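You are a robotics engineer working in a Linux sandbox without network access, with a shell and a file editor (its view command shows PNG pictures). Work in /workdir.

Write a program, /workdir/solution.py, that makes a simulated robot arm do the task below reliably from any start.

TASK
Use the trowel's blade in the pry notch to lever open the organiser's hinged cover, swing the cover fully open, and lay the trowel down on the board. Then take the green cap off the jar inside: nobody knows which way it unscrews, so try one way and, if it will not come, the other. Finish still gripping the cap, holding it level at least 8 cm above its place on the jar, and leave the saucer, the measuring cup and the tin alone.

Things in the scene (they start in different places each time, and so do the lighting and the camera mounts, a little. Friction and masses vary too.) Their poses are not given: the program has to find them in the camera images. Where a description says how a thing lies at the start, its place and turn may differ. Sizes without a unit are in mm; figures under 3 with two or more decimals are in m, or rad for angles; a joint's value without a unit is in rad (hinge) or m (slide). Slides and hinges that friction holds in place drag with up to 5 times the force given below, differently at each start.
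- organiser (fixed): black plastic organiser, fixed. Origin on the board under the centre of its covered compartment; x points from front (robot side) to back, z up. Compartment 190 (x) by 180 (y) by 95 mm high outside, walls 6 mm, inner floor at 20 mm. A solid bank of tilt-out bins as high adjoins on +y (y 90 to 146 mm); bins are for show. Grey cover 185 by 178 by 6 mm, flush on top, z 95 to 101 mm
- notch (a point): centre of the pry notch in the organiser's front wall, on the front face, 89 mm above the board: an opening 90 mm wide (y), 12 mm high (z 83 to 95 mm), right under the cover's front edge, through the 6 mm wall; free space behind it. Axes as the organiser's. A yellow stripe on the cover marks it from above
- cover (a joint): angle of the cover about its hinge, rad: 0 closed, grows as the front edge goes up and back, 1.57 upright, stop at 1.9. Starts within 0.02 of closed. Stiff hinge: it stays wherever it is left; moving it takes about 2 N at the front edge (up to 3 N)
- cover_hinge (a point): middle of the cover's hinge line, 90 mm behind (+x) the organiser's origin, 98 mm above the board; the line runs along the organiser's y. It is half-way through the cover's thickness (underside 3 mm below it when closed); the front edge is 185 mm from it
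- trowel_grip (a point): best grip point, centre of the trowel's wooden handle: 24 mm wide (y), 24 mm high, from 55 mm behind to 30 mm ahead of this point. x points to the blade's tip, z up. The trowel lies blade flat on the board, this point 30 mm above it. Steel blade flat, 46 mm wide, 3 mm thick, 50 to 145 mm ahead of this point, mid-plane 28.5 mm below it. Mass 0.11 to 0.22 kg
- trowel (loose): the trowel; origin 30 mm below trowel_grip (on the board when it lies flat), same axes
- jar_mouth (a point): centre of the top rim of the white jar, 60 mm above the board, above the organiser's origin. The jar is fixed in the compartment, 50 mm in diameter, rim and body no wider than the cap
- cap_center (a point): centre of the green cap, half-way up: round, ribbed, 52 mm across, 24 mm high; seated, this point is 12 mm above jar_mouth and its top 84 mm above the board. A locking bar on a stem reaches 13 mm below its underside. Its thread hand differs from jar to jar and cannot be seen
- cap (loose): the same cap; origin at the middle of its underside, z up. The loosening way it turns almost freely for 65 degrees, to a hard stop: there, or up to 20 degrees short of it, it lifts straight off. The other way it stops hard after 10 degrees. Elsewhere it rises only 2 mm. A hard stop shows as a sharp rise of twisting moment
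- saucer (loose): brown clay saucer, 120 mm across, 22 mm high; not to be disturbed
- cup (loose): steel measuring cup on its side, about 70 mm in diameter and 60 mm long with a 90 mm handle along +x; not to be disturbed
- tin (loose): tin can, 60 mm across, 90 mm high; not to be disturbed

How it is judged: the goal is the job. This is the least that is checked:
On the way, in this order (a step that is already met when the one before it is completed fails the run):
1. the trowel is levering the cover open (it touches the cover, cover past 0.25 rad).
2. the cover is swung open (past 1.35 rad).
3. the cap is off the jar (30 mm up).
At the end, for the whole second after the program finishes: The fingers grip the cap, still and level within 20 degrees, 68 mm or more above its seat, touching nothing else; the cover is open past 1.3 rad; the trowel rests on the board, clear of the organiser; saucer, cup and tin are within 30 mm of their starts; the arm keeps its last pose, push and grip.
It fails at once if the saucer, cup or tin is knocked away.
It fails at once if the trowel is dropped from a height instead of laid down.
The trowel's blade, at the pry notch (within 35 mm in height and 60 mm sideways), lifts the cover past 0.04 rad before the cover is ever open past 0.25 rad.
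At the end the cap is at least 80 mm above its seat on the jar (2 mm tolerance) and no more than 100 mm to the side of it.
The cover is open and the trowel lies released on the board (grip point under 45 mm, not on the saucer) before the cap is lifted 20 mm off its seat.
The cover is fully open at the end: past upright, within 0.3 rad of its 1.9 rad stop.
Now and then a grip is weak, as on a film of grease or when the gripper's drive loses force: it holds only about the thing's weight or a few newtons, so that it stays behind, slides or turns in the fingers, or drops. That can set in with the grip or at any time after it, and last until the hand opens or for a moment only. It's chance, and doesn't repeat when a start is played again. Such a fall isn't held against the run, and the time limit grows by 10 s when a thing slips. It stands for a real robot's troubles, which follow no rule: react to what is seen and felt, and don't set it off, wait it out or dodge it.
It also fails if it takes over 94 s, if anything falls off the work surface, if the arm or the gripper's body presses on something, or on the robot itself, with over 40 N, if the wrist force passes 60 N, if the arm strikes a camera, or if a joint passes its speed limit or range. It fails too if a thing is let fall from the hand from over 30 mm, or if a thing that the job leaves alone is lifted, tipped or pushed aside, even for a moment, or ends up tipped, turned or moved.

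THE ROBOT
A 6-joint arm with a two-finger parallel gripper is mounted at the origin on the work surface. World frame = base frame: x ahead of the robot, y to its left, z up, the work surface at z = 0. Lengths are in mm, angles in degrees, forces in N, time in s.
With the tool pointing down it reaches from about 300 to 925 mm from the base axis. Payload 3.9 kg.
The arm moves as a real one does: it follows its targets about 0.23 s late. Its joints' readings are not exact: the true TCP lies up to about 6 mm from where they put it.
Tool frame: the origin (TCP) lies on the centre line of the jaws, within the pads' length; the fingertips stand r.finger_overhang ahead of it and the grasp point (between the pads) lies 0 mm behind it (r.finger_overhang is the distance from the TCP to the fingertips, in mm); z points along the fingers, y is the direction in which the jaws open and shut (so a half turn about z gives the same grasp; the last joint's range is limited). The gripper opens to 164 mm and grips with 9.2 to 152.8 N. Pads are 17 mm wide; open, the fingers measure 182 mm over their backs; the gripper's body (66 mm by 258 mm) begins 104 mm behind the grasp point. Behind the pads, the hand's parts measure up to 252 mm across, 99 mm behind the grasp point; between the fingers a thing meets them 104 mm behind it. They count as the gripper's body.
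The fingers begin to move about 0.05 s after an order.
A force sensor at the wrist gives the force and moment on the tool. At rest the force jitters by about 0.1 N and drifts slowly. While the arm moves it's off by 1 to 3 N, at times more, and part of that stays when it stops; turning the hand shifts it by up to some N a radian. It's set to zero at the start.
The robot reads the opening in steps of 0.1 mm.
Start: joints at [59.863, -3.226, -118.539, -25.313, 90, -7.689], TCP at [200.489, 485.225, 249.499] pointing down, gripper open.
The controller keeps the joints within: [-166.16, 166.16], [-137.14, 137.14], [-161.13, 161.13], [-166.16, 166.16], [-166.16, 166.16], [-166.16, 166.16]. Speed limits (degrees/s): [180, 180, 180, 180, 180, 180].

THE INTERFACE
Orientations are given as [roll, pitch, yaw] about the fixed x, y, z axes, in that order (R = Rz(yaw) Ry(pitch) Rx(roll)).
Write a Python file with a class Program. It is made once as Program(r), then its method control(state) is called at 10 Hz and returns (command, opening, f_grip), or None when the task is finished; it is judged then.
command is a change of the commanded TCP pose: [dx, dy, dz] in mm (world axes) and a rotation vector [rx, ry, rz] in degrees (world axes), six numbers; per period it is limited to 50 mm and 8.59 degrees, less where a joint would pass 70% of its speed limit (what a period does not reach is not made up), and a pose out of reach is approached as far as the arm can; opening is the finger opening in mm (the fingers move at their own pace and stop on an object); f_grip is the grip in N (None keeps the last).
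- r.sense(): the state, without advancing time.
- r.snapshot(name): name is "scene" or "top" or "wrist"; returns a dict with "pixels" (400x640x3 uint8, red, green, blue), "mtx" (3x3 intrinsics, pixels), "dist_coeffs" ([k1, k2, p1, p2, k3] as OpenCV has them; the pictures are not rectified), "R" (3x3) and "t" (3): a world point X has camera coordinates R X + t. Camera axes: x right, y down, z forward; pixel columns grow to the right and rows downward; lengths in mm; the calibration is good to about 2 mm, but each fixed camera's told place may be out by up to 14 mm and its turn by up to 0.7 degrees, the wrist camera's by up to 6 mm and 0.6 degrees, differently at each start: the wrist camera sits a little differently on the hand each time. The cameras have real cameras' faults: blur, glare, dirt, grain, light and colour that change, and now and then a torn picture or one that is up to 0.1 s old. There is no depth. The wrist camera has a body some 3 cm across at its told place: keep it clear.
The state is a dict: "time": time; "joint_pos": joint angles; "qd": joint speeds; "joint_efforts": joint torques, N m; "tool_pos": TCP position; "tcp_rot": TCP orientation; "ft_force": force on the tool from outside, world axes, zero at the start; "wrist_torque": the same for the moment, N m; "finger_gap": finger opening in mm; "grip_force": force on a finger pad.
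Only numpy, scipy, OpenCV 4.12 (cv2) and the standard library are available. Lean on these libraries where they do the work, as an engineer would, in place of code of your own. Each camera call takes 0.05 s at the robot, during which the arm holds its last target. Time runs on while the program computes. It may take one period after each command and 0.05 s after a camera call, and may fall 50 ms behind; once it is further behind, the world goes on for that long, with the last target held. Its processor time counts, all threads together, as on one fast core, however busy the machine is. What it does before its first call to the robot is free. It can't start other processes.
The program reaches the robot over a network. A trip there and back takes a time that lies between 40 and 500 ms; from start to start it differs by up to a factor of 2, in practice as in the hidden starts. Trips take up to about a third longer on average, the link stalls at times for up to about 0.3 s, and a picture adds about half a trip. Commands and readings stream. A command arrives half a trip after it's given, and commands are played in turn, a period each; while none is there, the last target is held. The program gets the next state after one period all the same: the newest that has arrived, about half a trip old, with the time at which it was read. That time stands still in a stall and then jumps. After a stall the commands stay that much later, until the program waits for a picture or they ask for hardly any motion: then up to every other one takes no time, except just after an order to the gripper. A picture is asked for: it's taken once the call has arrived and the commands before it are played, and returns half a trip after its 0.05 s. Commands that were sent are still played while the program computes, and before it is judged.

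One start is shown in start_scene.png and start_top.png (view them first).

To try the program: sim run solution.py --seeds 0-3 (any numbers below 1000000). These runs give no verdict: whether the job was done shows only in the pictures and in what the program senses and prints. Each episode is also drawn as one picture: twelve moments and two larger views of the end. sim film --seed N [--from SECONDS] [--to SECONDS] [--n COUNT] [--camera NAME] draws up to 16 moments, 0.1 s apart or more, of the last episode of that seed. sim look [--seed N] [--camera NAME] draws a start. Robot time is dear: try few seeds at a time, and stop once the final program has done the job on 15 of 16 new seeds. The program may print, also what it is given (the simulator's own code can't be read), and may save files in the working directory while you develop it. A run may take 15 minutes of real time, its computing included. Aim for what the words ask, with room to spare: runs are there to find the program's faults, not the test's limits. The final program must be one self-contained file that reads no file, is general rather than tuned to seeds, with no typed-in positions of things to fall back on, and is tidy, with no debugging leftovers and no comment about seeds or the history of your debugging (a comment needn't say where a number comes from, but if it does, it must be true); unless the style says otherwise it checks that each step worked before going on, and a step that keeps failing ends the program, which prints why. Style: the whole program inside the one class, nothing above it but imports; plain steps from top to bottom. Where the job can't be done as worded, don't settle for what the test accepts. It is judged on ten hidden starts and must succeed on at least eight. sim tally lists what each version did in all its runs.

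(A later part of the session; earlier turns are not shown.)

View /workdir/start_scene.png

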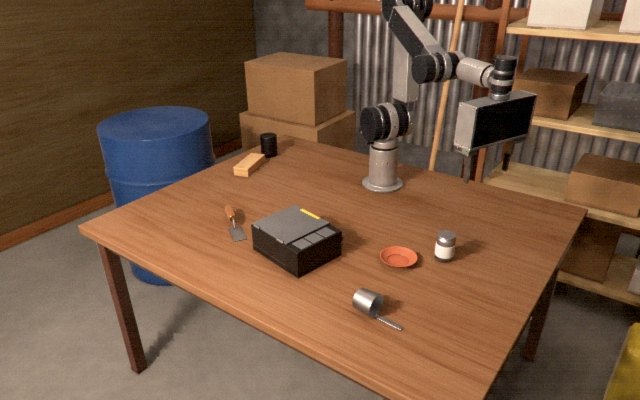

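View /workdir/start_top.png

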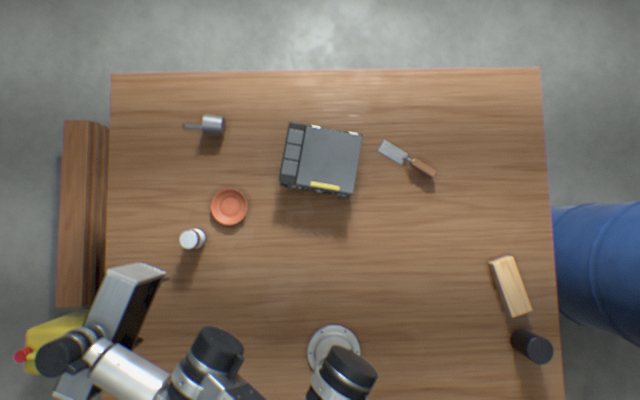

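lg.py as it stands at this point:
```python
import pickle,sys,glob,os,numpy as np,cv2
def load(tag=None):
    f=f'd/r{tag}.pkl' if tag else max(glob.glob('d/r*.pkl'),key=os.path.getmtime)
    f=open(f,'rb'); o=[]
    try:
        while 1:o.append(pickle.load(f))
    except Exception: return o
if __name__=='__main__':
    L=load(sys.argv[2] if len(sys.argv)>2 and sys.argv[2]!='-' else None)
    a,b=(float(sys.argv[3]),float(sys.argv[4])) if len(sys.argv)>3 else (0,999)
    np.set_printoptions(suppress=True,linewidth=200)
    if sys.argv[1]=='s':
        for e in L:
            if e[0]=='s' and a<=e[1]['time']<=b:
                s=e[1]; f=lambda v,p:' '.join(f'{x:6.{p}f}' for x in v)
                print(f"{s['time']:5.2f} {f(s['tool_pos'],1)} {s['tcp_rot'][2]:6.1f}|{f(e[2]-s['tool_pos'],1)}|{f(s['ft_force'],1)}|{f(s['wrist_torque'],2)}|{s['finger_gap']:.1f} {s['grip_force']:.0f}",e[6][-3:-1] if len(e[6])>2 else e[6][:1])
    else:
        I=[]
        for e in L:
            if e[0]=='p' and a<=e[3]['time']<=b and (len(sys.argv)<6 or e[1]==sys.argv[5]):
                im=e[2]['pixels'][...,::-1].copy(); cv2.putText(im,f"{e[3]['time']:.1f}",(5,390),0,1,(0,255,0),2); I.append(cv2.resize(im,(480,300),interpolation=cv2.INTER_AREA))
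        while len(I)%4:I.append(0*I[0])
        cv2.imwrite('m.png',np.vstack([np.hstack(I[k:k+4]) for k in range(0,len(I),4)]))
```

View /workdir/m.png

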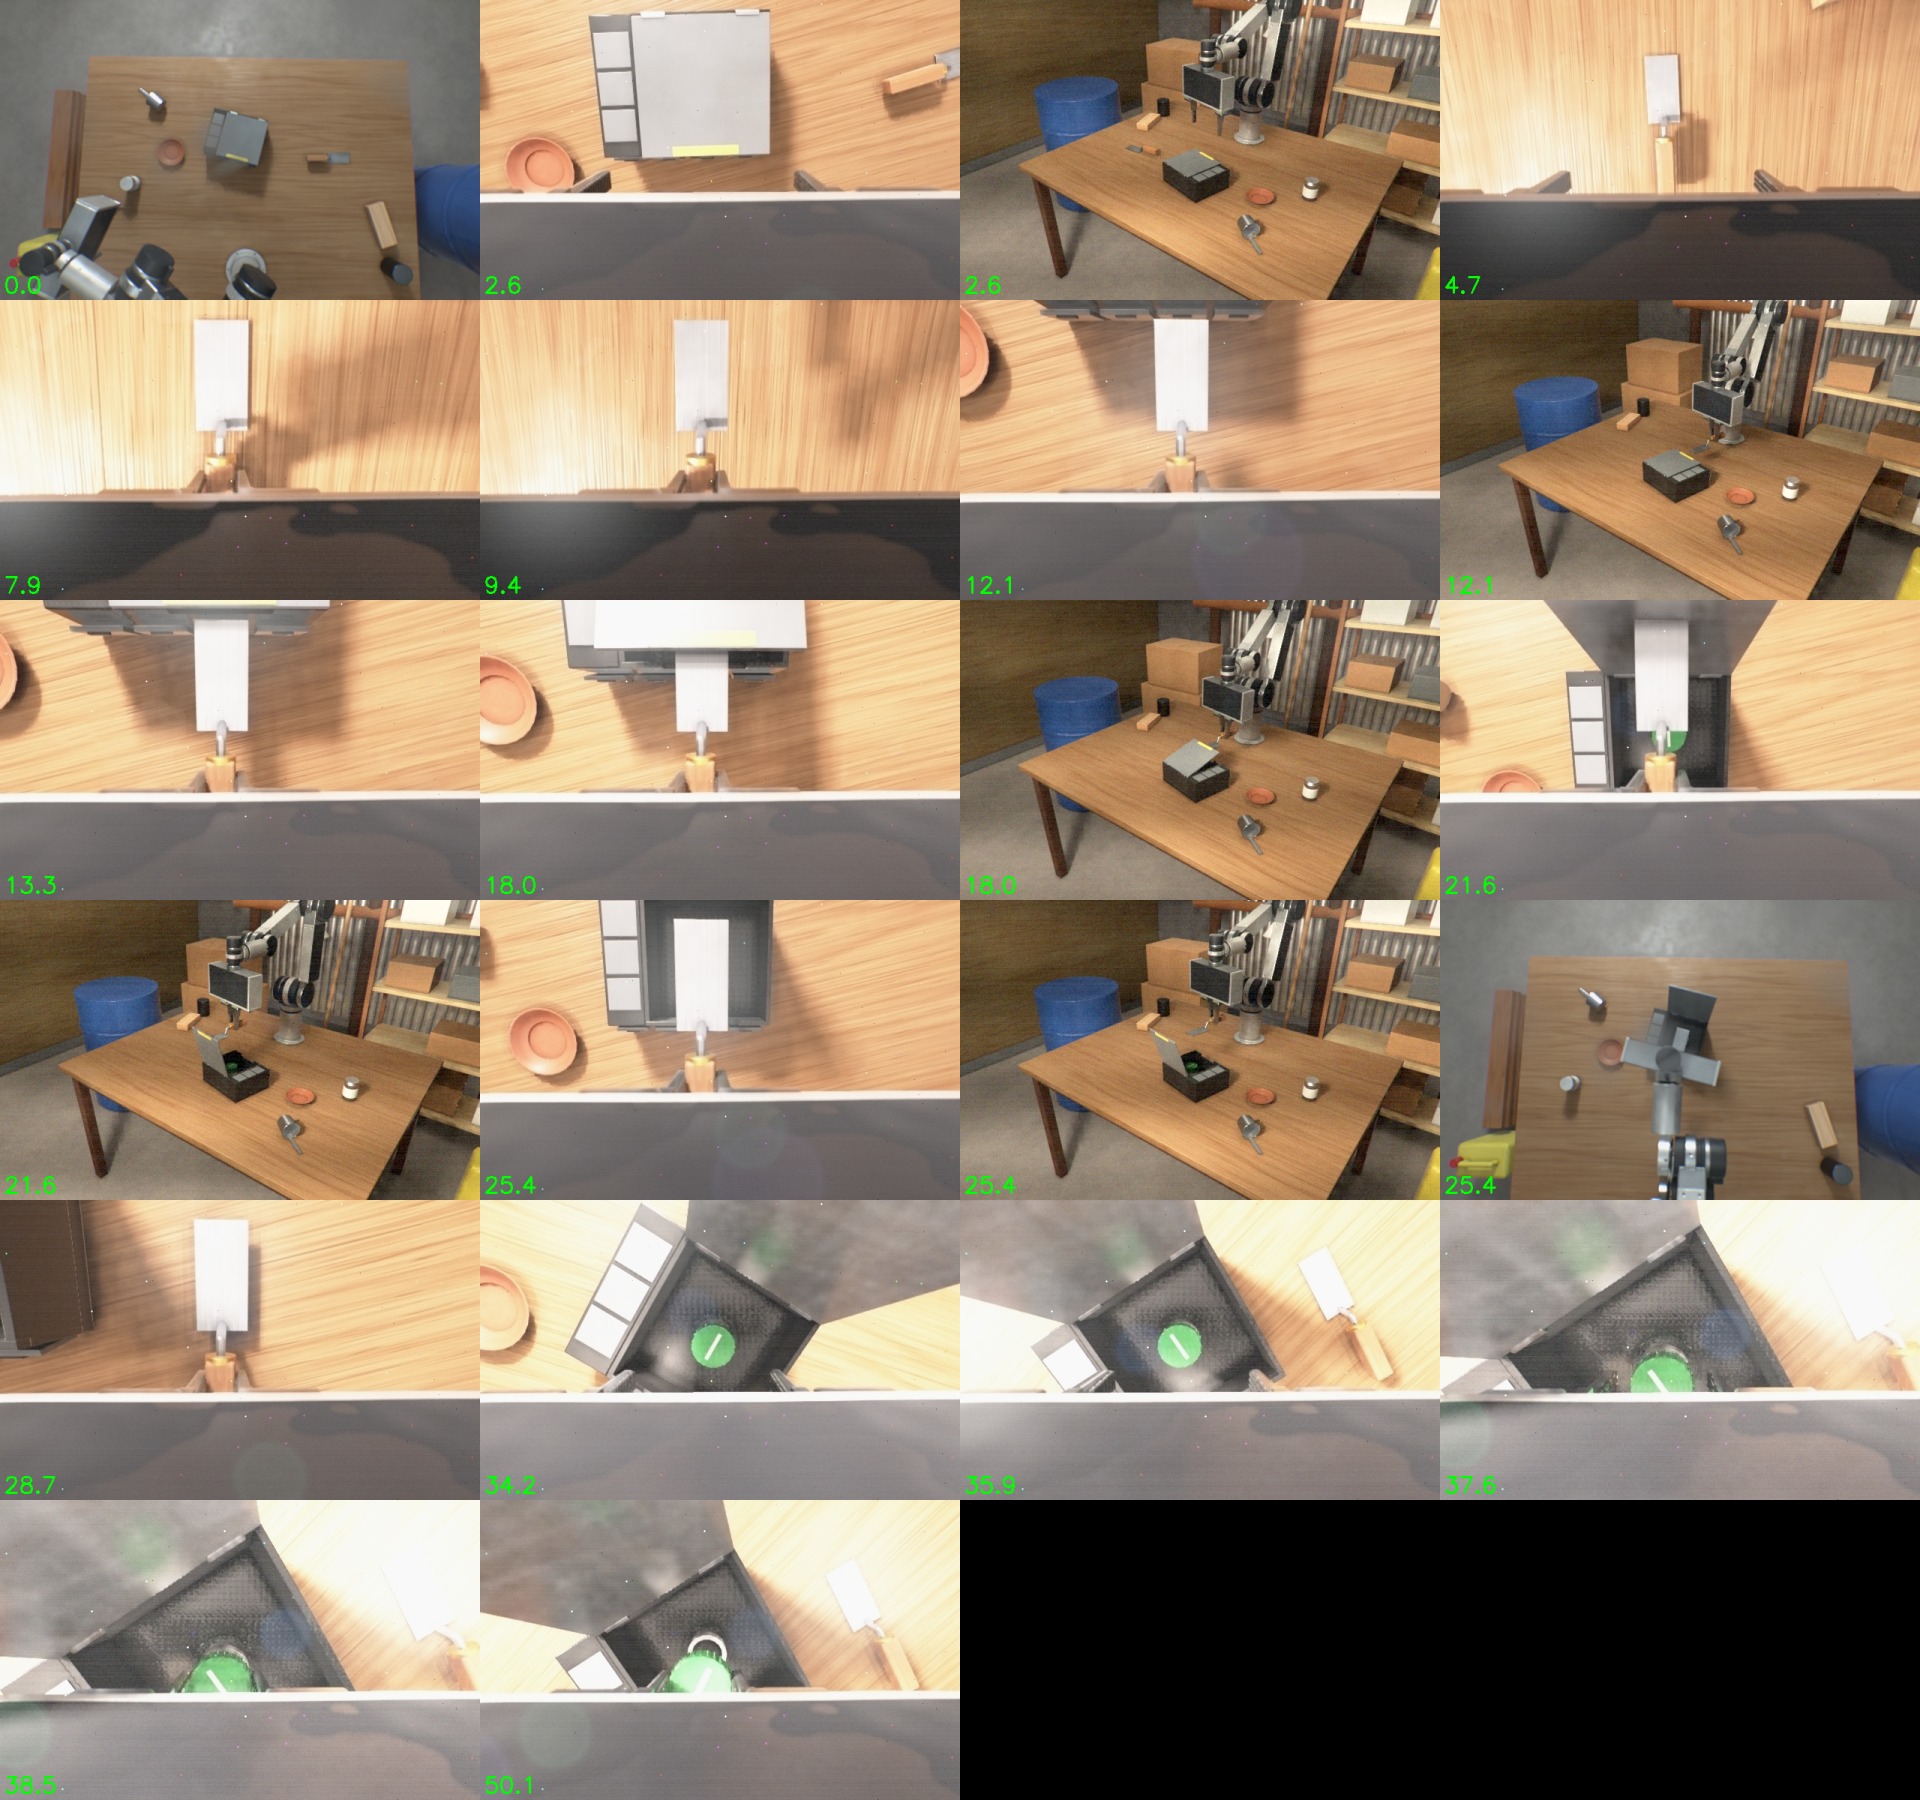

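```bash
cd /workdir; python3 lg.py s - 37 51 | cut -c1-106
```

```text
37.04  561.5   27.6  101.6  -45.2|  -0.2   -0.8  -26.6|   1.1   -2.4   -0.3| -0.07  -0.06  -0.01|80.0 0 ['
37.15  561.7   27.3   93.8  -45.3|  -0.3   -0.6  -18.8|   0.1   -1.4    0.4| -0.07  -0.04  -0.02|80.0 0 ['
37.24  561.7   27.2   87.3  -45.3|  -0.4   -0.5  -12.3|   0.1   -1.9    0.3| -0.09  -0.05  -0.02|80.0 0 ['
37.35  561.5   27.2   80.7  -45.3|  -0.1   -0.4   -5.7|   0.9   -1.4   -0.3| -0.08  -0.05  -0.01|80.0 0 ['
37.45  561.4   27.1   77.7  -45.3|  -0.1   -0.3   -2.7|   0.9   -1.6   -0.4| -0.07  -0.05  -0.01|80.0 0 ['
37.55  561.6   27.1   76.5  -45.3|  -0.2   -0.4   -1.5|   0.8   -1.7   -0.2| -0.07  -0.03  -0.01|80.0 0 ['
37.65  561.6   27.1   76.0  -45.3|  -0.3   -0.4   -1.0|   0.6   -1.7    0.2| -0.07  -0.06  -0.02|80.0 0 ['
37.87  561.6   27.1   75.6  -45.3|  -0.2   -0.3   -0.6|   0.5   -1.7    0.2| -0.08  -0.04  -0.01|79.8 0 ['
37.97  561.6   27.1   75.5  -45.3|  -0.2   -0.3   -0.5|   0.6   -1.6    0.2| -0.07  -0.04  -0.03|69.7 0 ['
38.07  561.5   27.1   75.5  -45.3|  -0.2   -0.3   -0.5|   0.6   -1.5    0.2| -0.09  -0.04  -0.01|55.3 0 ['
38.17  561.5   27.0   75.5  -45.3|  -0.2   -0.3   -0.5|   0.4   -2.0    0.4| -0.18   0.00  -0.02|51.1 20 [
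38.27  561.5   27.1   75.5  -45.3|  -0.2   -0.3   -0.5|   0.5   -2.0    0.4| -0.17   0.01  -0.02|51.1 20 [
38.37  561.6   27.1   75.5  -45.3|  -0.2   -0.3   -0.5|   0.6   -2.1    0.5| -0.18   0.01  -0.02|51.1 20 [
38.47  561.6   27.1   75.5  -45.3|  -0.2   -0.3   -0.5|   0.5   -2.0    0.5| -0.17   0.01  -0.02|51.1 20 [
38.68  561.5   27.1   75.5  -45.3|  -0.2   -0.4   -0.5|   0.1   -2.1    1.8| -0.17   0.13  -0.02|51.1 20 [
38.78  561.6   27.1   75.5  -44.9|  -0.2   -0.3   -0.5|   1.1   -2.4    1.2| -0.25  -0.06  -0.03|51.1 20 [
38.88  561.5   27.0   75.5  -43.8|  -0.2   -0.3   -0.5|   0.8   -3.0    1.0| -0.39  -0.14  -0.02|51.1 20 [
38.98  561.6   27.0   75.5  -42.3|  -0.3   -0.2   -0.5|   1.4   -2.7    1.1| -0.56  -0.16  -0.04|51.1 20 [
39.08  561.6   26.8   75.5  -40.3|  -0.2   -0.1   -0.5|   1.0   -2.9    1.3| -0.66  -0.21  -0.03|51.1 20 [
39.18  561.6   26.7   75.5  -38.4|  -0.3    0.1   -0.5|   0.7   -3.5    0.9| -0.83  -0.23  -0.04|51.1 20 [
39.28  561.6   26.5   75.5  -36.5|  -0.3    0.3   -0.5|   1.7   -3.9    0.5| -0.77  -0.35  -0.34|51.1 20 [
39.38  561.6   26.5   75.5  -34.6|  -0.3    0.3   -0.5|   1.7   -1.9    0.4| -0.37  -0.41  -0.96|51.1 20 [
39.48  561.5   26.6   75.5  -32.6|  -0.2    0.1   -0.5|  -4.3   -1.9    7.4|  0.03   1.47  -1.04|51.2 20 [
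39.58  561.5   26.7   75.5  -31.9|  -0.2    0.1   -0.5|  -4.0   -1.1    7.1| -0.06   1.21  -1.04|51.2 20 [
39.68  561.4   26.6   75.4  -33.0|  -0.1    0.1   -0.4|  -4.1   -0.8    7.6| -0.01   1.23  -0.60|51.2 20 [
39.78  561.5   26.7   75.4  -33.8|  -0.1    0.1   -0.4|  -3.0   -1.4    6.2| -0.04   0.86  -0.45|51.2 20 [
39.88  561.5   26.7   75.4  -34.2|  -0.2    0.1   -0.4|  -1.8   -1.2    5.5| -0.03   0.62  -0.36|51.2 20 [
39.98  561.5   26.7   75.4  -34.4|  -0.1    0.0   -0.4|  -1.1   -0.9    4.2| -0.02   0.41  -0.29|51.4 6 ['
40.08  561.4   26.8   75.4  -34.5|  -0.1   -0.0   -0.4|   0.7   -1.0    0.1| -0.05  -0.06  -0.01|61.6 0 ['
40.18  561.4   26.8   75.3  -34.6|  -0.1   -0.1   -0.3|   0.9   -0.9    0.1| -0.05  -0.05  -0.02|75.4 0 ['
40.28  561.4   26.8   75.4  -34.6|  -0.1   -0.1   -0.4|   0.8   -0.9    0.2| -0.05  -0.06  -0.00|79.4 0 ['
40.38  561.5   26.8   75.4  -34.6|  -0.1   -0.1   -0.4|   0.8   -1.0    0.1| -0.05  -0.06  -0.01|79.9 0 ['
40.48  561.5   26.8   75.4  -34.6|  -0.1   -0.1   -0.4|   0.7   -1.1    0.2| -0.05  -0.05  -0.02|80.0 0 ['
40.58  561.5   26.8   75.4  -34.6|  -0.2   -0.1   -0.4|   0.7   -1.0    0.1| -0.05  -0.06  -0.01|80.0 0 ['
40.68  561.5   26.8   75.4  -33.4|  -0.1   -0.1   -0.4|   1.2   -1.8    0.2| -0.06  -0.05  -0.03|80.0 0 ['
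40.78  561.4   26.8   75.3  -29.3|  -0.1   -0.1   -0.3|   0.6   -1.6   -0.2| -0.05  -0.05  -0.02|80.0 0 ['
40.88  561.5   26.8   75.4  -23.6|  -0.1   -0.1   -0.4|   0.2   -1.1    0.3| -0.05  -0.04  -0.00|80.0 0 ['
40.98  561.5   26.8   75.4  -17.1|  -0.1   -0.1   -0.4|   0.7   -1.8   -0.3| -0.05  -0.04  -0.01|80.0 0 ['
41.08  561.5   26.8   75.4  -10.2|  -0.1   -0.1   -0.4|   0.7   -0.9    0.7| -0.04  -0.06  -0.02|80.0 0 ['
41.18  561.5   26.8   75.4   -3.1|  -0.1   -0.1   -0.4|   0.7   -1.0    0.5| -0.04  -0.05  -0.00|80.0 0 ['
41.28  561.5   26.8   75.4    4.0|  -0.2   -0.1   -0.4|   1.4   -0.6   -0.3| -0.02  -0.05  -0.01|80.0 0 ['
41.38  561.5   26.8   75.4   11.1|  -0.1   -0.1   -0.4|   1.3   -0.6   -0.0| -0.02  -0.05  -0.00|80.0 0 ['
41.48  561.5   26.8   75.4   17.0|  -0.1   -0.1   -0.4|   0.9    0.4   -0.6| -0.02  -0.03   0.01|80.0 0 ['
41.58  561.5   26.8   75.4   20.1|  -0.2   -0.1   -0.4|   0.8   -0.4    0.1| -0.00  -0.05   0.02|80.0 0 ['
41.68  561.4   26.9   75.4   21.6|  -0.1   -0.1   -0.4|   0.4   -0.3   -0.2| -0.01  -0.03  -0.01|80.0 0 ['
41.78  561.4   27.0   75.3   22.3|  -0.1   -0.2   -0.3|   0.4   -0.1    0.1| -0.02  -0.04   0.01|80.0 0 ['
41.88  561.4   27.0   75.3   22.5|  -0.1   -0.3   -0.3|   0.5   -0.1    0.1| -0.01  -0.06  -0.01|80.0 0 ['
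41.98  561.5   27.0   75.4   22.6|  -0.1   -0.3   -0.4|   0.7   -0.3    0.0| -0.02  -0.05  -0.01|79.8 0 ['
42.08  561.4   27.1   75.4   22.7|  -0.1   -0.3   -0.4|   0.7   -0.2   -0.0| -0.03  -0.04  -0.01|69.7 0 ['
42.18  561.4   27.1   75.3   22.7|  -0.1   -0.4   -0.3|   0.7   -0.3   -0.0| -0.01  -0.05   0.00|55.3 0 ['
42.28  561.4   26.8   75.3   22.7|  -0.1   -0.0   -0.3|   0.9   -2.8    2.2| -0.72  -0.10  -0.02|51.5 20 [
42.38  561.4   26.8   75.3   22.7|  -0.1   -0.0   -0.3|   0.8   -2.9    2.1| -0.69  -0.11  -0.03|51.5 20 [
42.48  561.4   26.8   75.3   22.7|  -0.1   -0.0   -0.3|   1.0   -3.1    2.1| -0.77  -0.11  -0.03|51.5 20 [
42.58  561.4   26.8   75.4   22.7|  -0.1   -0.0   -0.4|   0.8   -3.5    2.3| -0.88  -0.09  -0.02|51.5 20 [
42.68  561.4   26.8   75.4   22.7|  -0.1   -0.0   -0.4|   0.8   -4.0    2.3| -1.00  -0.09  -0.03|51.5 20 [
42.78  561.4   26.8   75.3   22.4|  -0.1   -0.1   -0.3|   0.3   -3.9    2.8| -1.00   0.11  -0.01|51.5 20 [
42.88  561.4   27.0   75.3   21.3|  -0.1   -0.3   -0.3|  -0.8   -3.2    3.3| -0.90   0.37  -0.01|51.5 20 [
42.98  561.4   27.1   75.3   19.7|  -0.1   -0.4   -0.3|  -0.7   -2.6    3.6| -0.75   0.38  -0.00|51.5 20 [
43.08  561.4   27.3   75.3   17.8|  -0.1   -0.5   -0.3|  -0.9   -2.3    3.6| -0.59   0.32   0.00|51.5 20 [
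43.18  561.4   27.4   75.4   15.9|  -0.1   -0.7   -0.4|  -0.3   -1.6    3.1| -0.46   0.25   0.01|51.5 20 [
43.28  561.4   27.5   75.3   13.9|  -0.1   -0.8   -0.3|  -0.2   -1.9    3.3| -0.32   0.18  -0.01|51.5 20 [
43.38  561.4   27.6   75.3   12.0|  -0.1   -0.9   -0.3|   0.2   -0.4    2.2| -0.23   0.11   0.02|51.5 20 [
43.48  561.4   27.7   75.3   10.0|  -0.1   -0.9   -0.3|   0.5   -0.7    2.7| -0.15   0.05   0.00|51.5 20 [
43.58  561.4   27.7   75.3    8.0|  -0.1   -1.0   -0.3|   0.7   -0.6    2.2| -0.07  -0.00  -0.00|51.5 20 [
43.68  561.5   27.8   75.3    6.0|  -0.1   -1.1   -0.3|   0.6   -0.7    2.6| -0.03  -0.02  -0.01|51.5 20 [
43.78  561.5   27.9   75.4    4.0|  -0.1   -1.1   -0.4|   0.6   -0.5    3.1| -0.02  -0.01   0.00|51.5 20 [
43.88  561.4   27.8   75.3    2.1|  -0.1   -1.1   -0.3|   1.0   -1.0    2.6| -0.02  -0.01   0.00|51.5 20 [
43.88  561.4   27.8   75.3    2.1|  -0.1   -1.1   -0.3|   1.0   -1.0    2.6| -0.02  -0.01   0.00|51.5 20 [
44.08  561.4   27.9   75.3   -1.7|  -0.1   -1.1   -0.3|   0.3   -0.8    2.8| -0.00   0.04   0.00|51.5 20 [
44.18  561.4   27.9   75.3   -2.9|  -0.1   -1.1   -0.3|   0.8   -0.4    2.7|  0.01   0.03  -0.00|51.5 20 [
44.28  561.4   27.7   75.3   -4.5|  -0.1   -1.0   -0.3|   0.8    0.0    2.7|  0.12   0.06   0.02|51.5 20 [
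44.38  561.4   27.5   75.3   -6.2|  -0.1   -0.8   -0.3|  -0.3   -0.7    2.2|  0.08   0.09   0.02|51.5 20 [
44.48  561.4   27.5   75.3   -8.1|  -0.1   -0.8   -0.3|   0.4   -0.2    2.5|  0.04   0.08   0.00|51.5 20 [
44.58  561.4   27.5   75.3  -10.1|  -0.1   -0.8   -0.3|   0.3   -0.7    3.1|  0.05   0.11   0.00|51.5 20 [
44.68  561.5   27.5   75.4  -12.1|  -0.1   -0.8   -0.4|   0.2   -0.8    3.0|  0.06   0.11   0.01|51.5 20 [
44.78  561.5   27.5   75.4  -14.1|  -0.1   -0.8   -0.4|  -0.1   -0.4    2.7|  0.06   0.10  -0.00|51.5 20 [
44.88  561.5   27.5   75.4  -16.1|  -0.2   -0.8   -0.4|   0.7   -0.7    2.9|  0.06   0.11  -0.01|51.5 20 [
44.98  561.4   27.6   75.4  -18.1|  -0.1   -0.8   -0.4|   0.7   -0.7    2.7|  0.07   0.08   0.00|51.5 20 [
45.08  561.5   27.5   75.4  -20.1|  -0.1   -0.8   -0.4|  -0.1   -1.3    3.1|  0.07   0.09   0.00|51.5 20 [
45.18  561.5   27.5   75.4  -22.1|  -0.2   -0.8   -0.4|   0.3   -0.9    3.2|  0.08   0.09   0.00|51.5 20 [
45.28  561.5   27.5   75.4  -24.1|  -0.2   -0.7   -0.4|  -0.2   -0.5    3.1|  0.07   0.11   0.01|51.5 20 [
45.35  561.5   27.5   75.4  -25.4|  -0.2   -0.8   -0.4|   0.2   -1.0    3.2|  0.08   0.10   0.00|51.5 20 [
45.48  561.5   27.5   75.4  -28.1|  -0.2   -0.8   -0.4|  -0.4   -1.3    3.2|  0.07   0.10   0.00|51.5 20 [
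45.58  561.5   27.5   75.4  -29.9|  -0.1   -0.8   -0.4|   0.1   -1.3    3.3|  0.07   0.10   0.01|51.5 20 [
45.68  561.5   27.5   75.4  -32.1|  -0.2   -0.8   -0.4|  -0.2   -0.8    3.2|  0.09   0.10   0.00|51.5 20 [
45.78  561.5   27.5   75.4  -34.1|  -0.2   -0.8   -0.4|  -0.3   -0.8    3.6|  0.09   0.10   0.01|51.5 20 [
45.88  561.5   27.5   75.4  -36.1|  -0.2   -0.8   -0.4|  -0.1   -1.1    3.2|  0.10   0.09  -0.00|51.5 20 [
45.98  561.5   27.5   75.4  -38.1|  -0.1   -0.8   -0.4|   0.1   -1.0    2.8|  0.09   0.10   0.01|51.5 20 [
46.08  561.5   27.5   75.4  -40.1|  -0.2   -0.8   -0.4|  -0.7   -1.2    3.9|  0.10   0.23   0.00|51.5 20 [
46.18  561.5   27.6   75.4  -42.1|  -0.2   -0.8   -0.4|  -1.9   -1.2    4.9|  0.09   0.60   0.01|51.5 20 [
46.28  561.4   27.6   75.4  -44.0|  -0.1   -0.9   -0.4|  -3.7   -1.3    7.1|  0.09   1.21   0.04|51.5 20 [
46.38  561.4   27.6   75.3  -46.0|  -0.1   -0.9   -0.3|  -7.8   -0.5   11.1|  0.12   2.15   0.07|51.5 20 [
46.48  561.3   27.6   75.3  -47.7|  -0.0   -0.9   -0.3| -11.3   -0.1   14.9|  0.17   3.15   0.11|51.5 20 [
46.58  561.3   27.6   75.3  -48.5|   0.0   -0.8   -0.3| -12.6   -1.1   16.8|  0.17   3.57   0.13|51.5 20 [
46.68  561.3   27.5   75.3  -48.9|   0.1   -0.8   -0.3| -13.6   -0.8   17.0|  0.13   3.75   0.13|51.5 20 [
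46.77  561.2   27.6   75.3  -49.1|   0.1   -0.8   -0.3| -13.8   -0.8   17.2|  0.13   3.80   0.14|51.5 20 [
46.88  561.3   27.4   75.3  -48.5|   0.0   -0.7   -0.3| -10.3   -1.4   14.8| -0.14   2.85   0.01|51.5 20 [
46.98  561.3   27.3   75.3  -46.5|  -0.0   -0.6   -0.3|  -3.9   -2.0    9.5| -0.29   1.18  -0.01|51.5 20 [
47.08  561.4   27.3   75.4  -45.4|  -0.0   -0.6   -0.4|  -2.6   -2.6    7.6| -0.35   0.66  -0.01|51.5 20 [
47.17  561.4   27.3   75.4  -44.8|  -0.1   -0.6   -0.4|  -1.5   -2.6    6.5| -0.36   0.47  -0.02|51.5 20 [
47.28  561.4   27.3   75.4  -44.5|  -0.1   -0.6    1.0|  -1.2   -2.4    6.2| -0.36   0.39  -0.03|51.5 20 [
47.38  561.4   27.3   75.4  -44.4|  -0.1   -0.6    2.5|  -1.1   -2.4    6.0| -0.37   0.37  -0.03|51.5 20 [
47.48  561.4   27.4   75.4  -44.4|  -0.0   -0.6    3.9|  -0.5   -2.1    3.0| -0.27   0.18  -0.02|51.5 20 [
47.58  560.9   27.4   75.7  -44.3|   0.4   -0.7    5.0|   0.3   -1.4   -0.6| -0.05  -0.03  -0.03|51.5 20 [
47.68  561.0   27.4   77.0  -44.3|   0.3   -0.7    5.1|   0.5   -1.2   -0.2| -0.07  -0.04  -0.01|51.5 20 [
47.78  561.2   27.4   78.5  -44.3|   0.1   -0.6    5.0|   0.3   -1.3   -0.6| -0.10   0.04  -0.02|51.5 20 [
47.88  561.3   27.4   80.0  -44.3|   0.0   -0.6    5.0|   0.6   -0.8   -0.8| -0.10   0.08  -0.01|51.5 20 [
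47.98  561.4   27.4   81.6  -44.3|  -0.0   -0.6    4.9|   0.9   -1.1   -0.7| -0.07   0.01  -0.01|51.5 20 [
48.08  561.5   27.4   83.1  -44.2|  -0.2   -0.6    4.7|   0.8   -1.4   -0.8| -0.07  -0.06  -0.01|51.5 20 [
48.18  561.5   27.3   84.6  -44.2|  -0.2   -0.6    4.7|   0.7   -1.7   -0.7| -0.07  -0.03  -0.02|51.5 20 [
48.28  561.5   27.3   86.1  -44.2|  -0.2   -0.6    4.7|   0.3   -1.5   -0.6| -0.08  -0.04  -0.01|51.5 20 [
48.38  561.5   27.3   87.5  -44.2|  -0.2   -0.6    4.7|   0.7   -1.4   -0.6| -0.08  -0.04  -0.02|51.5 20 [
48.48  561.5   27.3   88.9  -44.2|  -0.2   -0.6    4.7|   0.9   -1.4   -0.3| -0.07  -0.05  -0.02|51.5 20 [
48.58  561.5   27.2   90.3  -44.2|  -0.2   -0.5    4.7|   0.4   -1.4   -0.3| -0.07  -0.04  -0.00|51.5 20 [
48.68  561.5   27.3   91.8  -44.2|  -0.2   -0.5    3.2|   0.7   -1.4   -0.6| -0.05  -0.04  -0.01|51.5 20 [
48.77  561.5   27.2   93.0  -44.2|  -0.2   -0.5    2.0|   0.8   -1.2   -0.7| -0.07  -0.05  -0.00|51.5 20 [
48.88  561.5   27.2   94.4  -44.2|  -0.2   -0.4   10.6|   0.7   -1.3   -0.3| -0.06  -0.04  -0.00|51.5 20 [
48.98  561.5   27.1   95.0  -44.3|  -0.2   -0.4   20.0|   1.0   -1.2   -0.4| -0.05  -0.05  -0.01|51.5 20 [
49.08  561.2   27.1   96.7  -44.3|   0.1   -0.4   28.3|   0.7   -2.0   -1.2| -0.05  -0.02  -0.02|51.5 20 [
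49.18  561.4   27.1  102.5  -44.3|  -0.1   -0.3   32.5|  -0.1   -1.3   -0.9| -0.05  -0.04  -0.01|51.5 20 [
49.28  561.7   27.1  110.9  -44.3|  -0.3   -0.4   34.1|   0.6   -1.0   -0.7| -0.07  -0.05  -0.02|51.5 20 [
49.38  561.8   27.0  120.2  -44.3|  -0.5   -0.3   34.8|   0.8   -1.6   -0.5| -0.07  -0.06  -0.02|51.5 20 [
49.48  561.8   27.0  129.9  -44.3|  -0.5   -0.3   35.1|   0.8   -1.6   -0.6| -0.08  -0.06  -0.01|51.5 20 [
49.58  561.9   27.0  139.8  -44.3|  -0.6   -0.3   35.2|   0.4   -0.7    0.2| -0.06  -0.03  -0.01|51.5 20 [
49.67  561.9   27.1  148.9  -44.3|  -0.5   -0.3   26.1|   0.6   -1.6    0.1| -0.05  -0.05  -0.02|51.5 20 [
49.78  561.8   27.0  159.7  -44.3|  -0.5   -0.3   15.3|   0.6   -1.5   -0.5| -0.06  -0.04  -0.01|51.5 20 [
49.88  562.0   27.0  167.7  -44.3|  -0.7   -0.3    7.3|   0.6   -1.6    0.5| -0.09  -0.04  -0.03|51.5 20 [
49.98  561.8   27.0  172.4  -44.3|  -0.5   -0.3    2.6|   0.6   -1.3    0.1| -0.06  -0.04  -0.01|51.5 20 [
50.08  561.6   27.1  174.1  -44.3|  -0.3   -0.3    0.9|   1.1   -1.1   -0.3| -0.05  -0.05  -0.01|51.5 20 [
```

```bash
cd /workdir; python3 - <<'E'
from lg import *
from scipy.optimize import least_squares
S=[e[1] for e in load() if e[0]=='s']
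q=np.radians([s['joint_pos'] for s in S]); p=np.array([s['tool_pos'] for s in S])
r=np.sqrt(p[:,0]**2+p[:,1]**2-70**2)
def fk(x,q2,q3): 
    a=q2; b=q2-q3
    return x[0]*np.sin(a)+x[1]*np.sin(b)+x[2], x[0]*np.cos(a)+x[1]*np.cos(b)+x[3]
f=least_squares(lambda x:np.r_[fk(x,q[:,1],q[:,2])[0]-r,fk(x,q[:,1],q[:,2])[1]-p[:,2]],[400,400,100,0]); print(f.x,np.abs(f.fun).max())
for R in (240,260,280,300,330):
  for z in (30,117,150):
    g=least_squares(lambda a:np.array(fk(f.x,*a))-[np.sqrt(R*R-4900),z],[0,-2.4]); print(R,z,np.degrees(g.x).round())
print(np.degrees(q.min(0)),np.degrees(q.max(0)))
E
```

```text
[422.81998009 355.58668097 222.7189766  -20.60516752] 2.1896900319117094
240 30 [   8. -180.]
240 117 [ -49. -162.]
240 150 [ -53. -157.]
260 30 [  29. -180.]
260 117 [ -41. -162.]
260 150 [ -47. -156.]
280 30 [  29. -177.]
280 117 [ -34. -161.]
280 150 [ -40. -156.]
300 30 [  19. -172.]
300 117 [ -28. -159.]
300 150 [ -34. -154.]
330 30 [  16. -167.]
330 117 [ -20. -157.]
330 150 [ -27. -152.]
[ -41.08228579  -27.3232294  -155.87432077  -83.54752631   89.93270195
  -27.15794785] [  59.86312059   28.71712428 -111.69230541  -19.22250106   90.14837166
   48.90008383]
```

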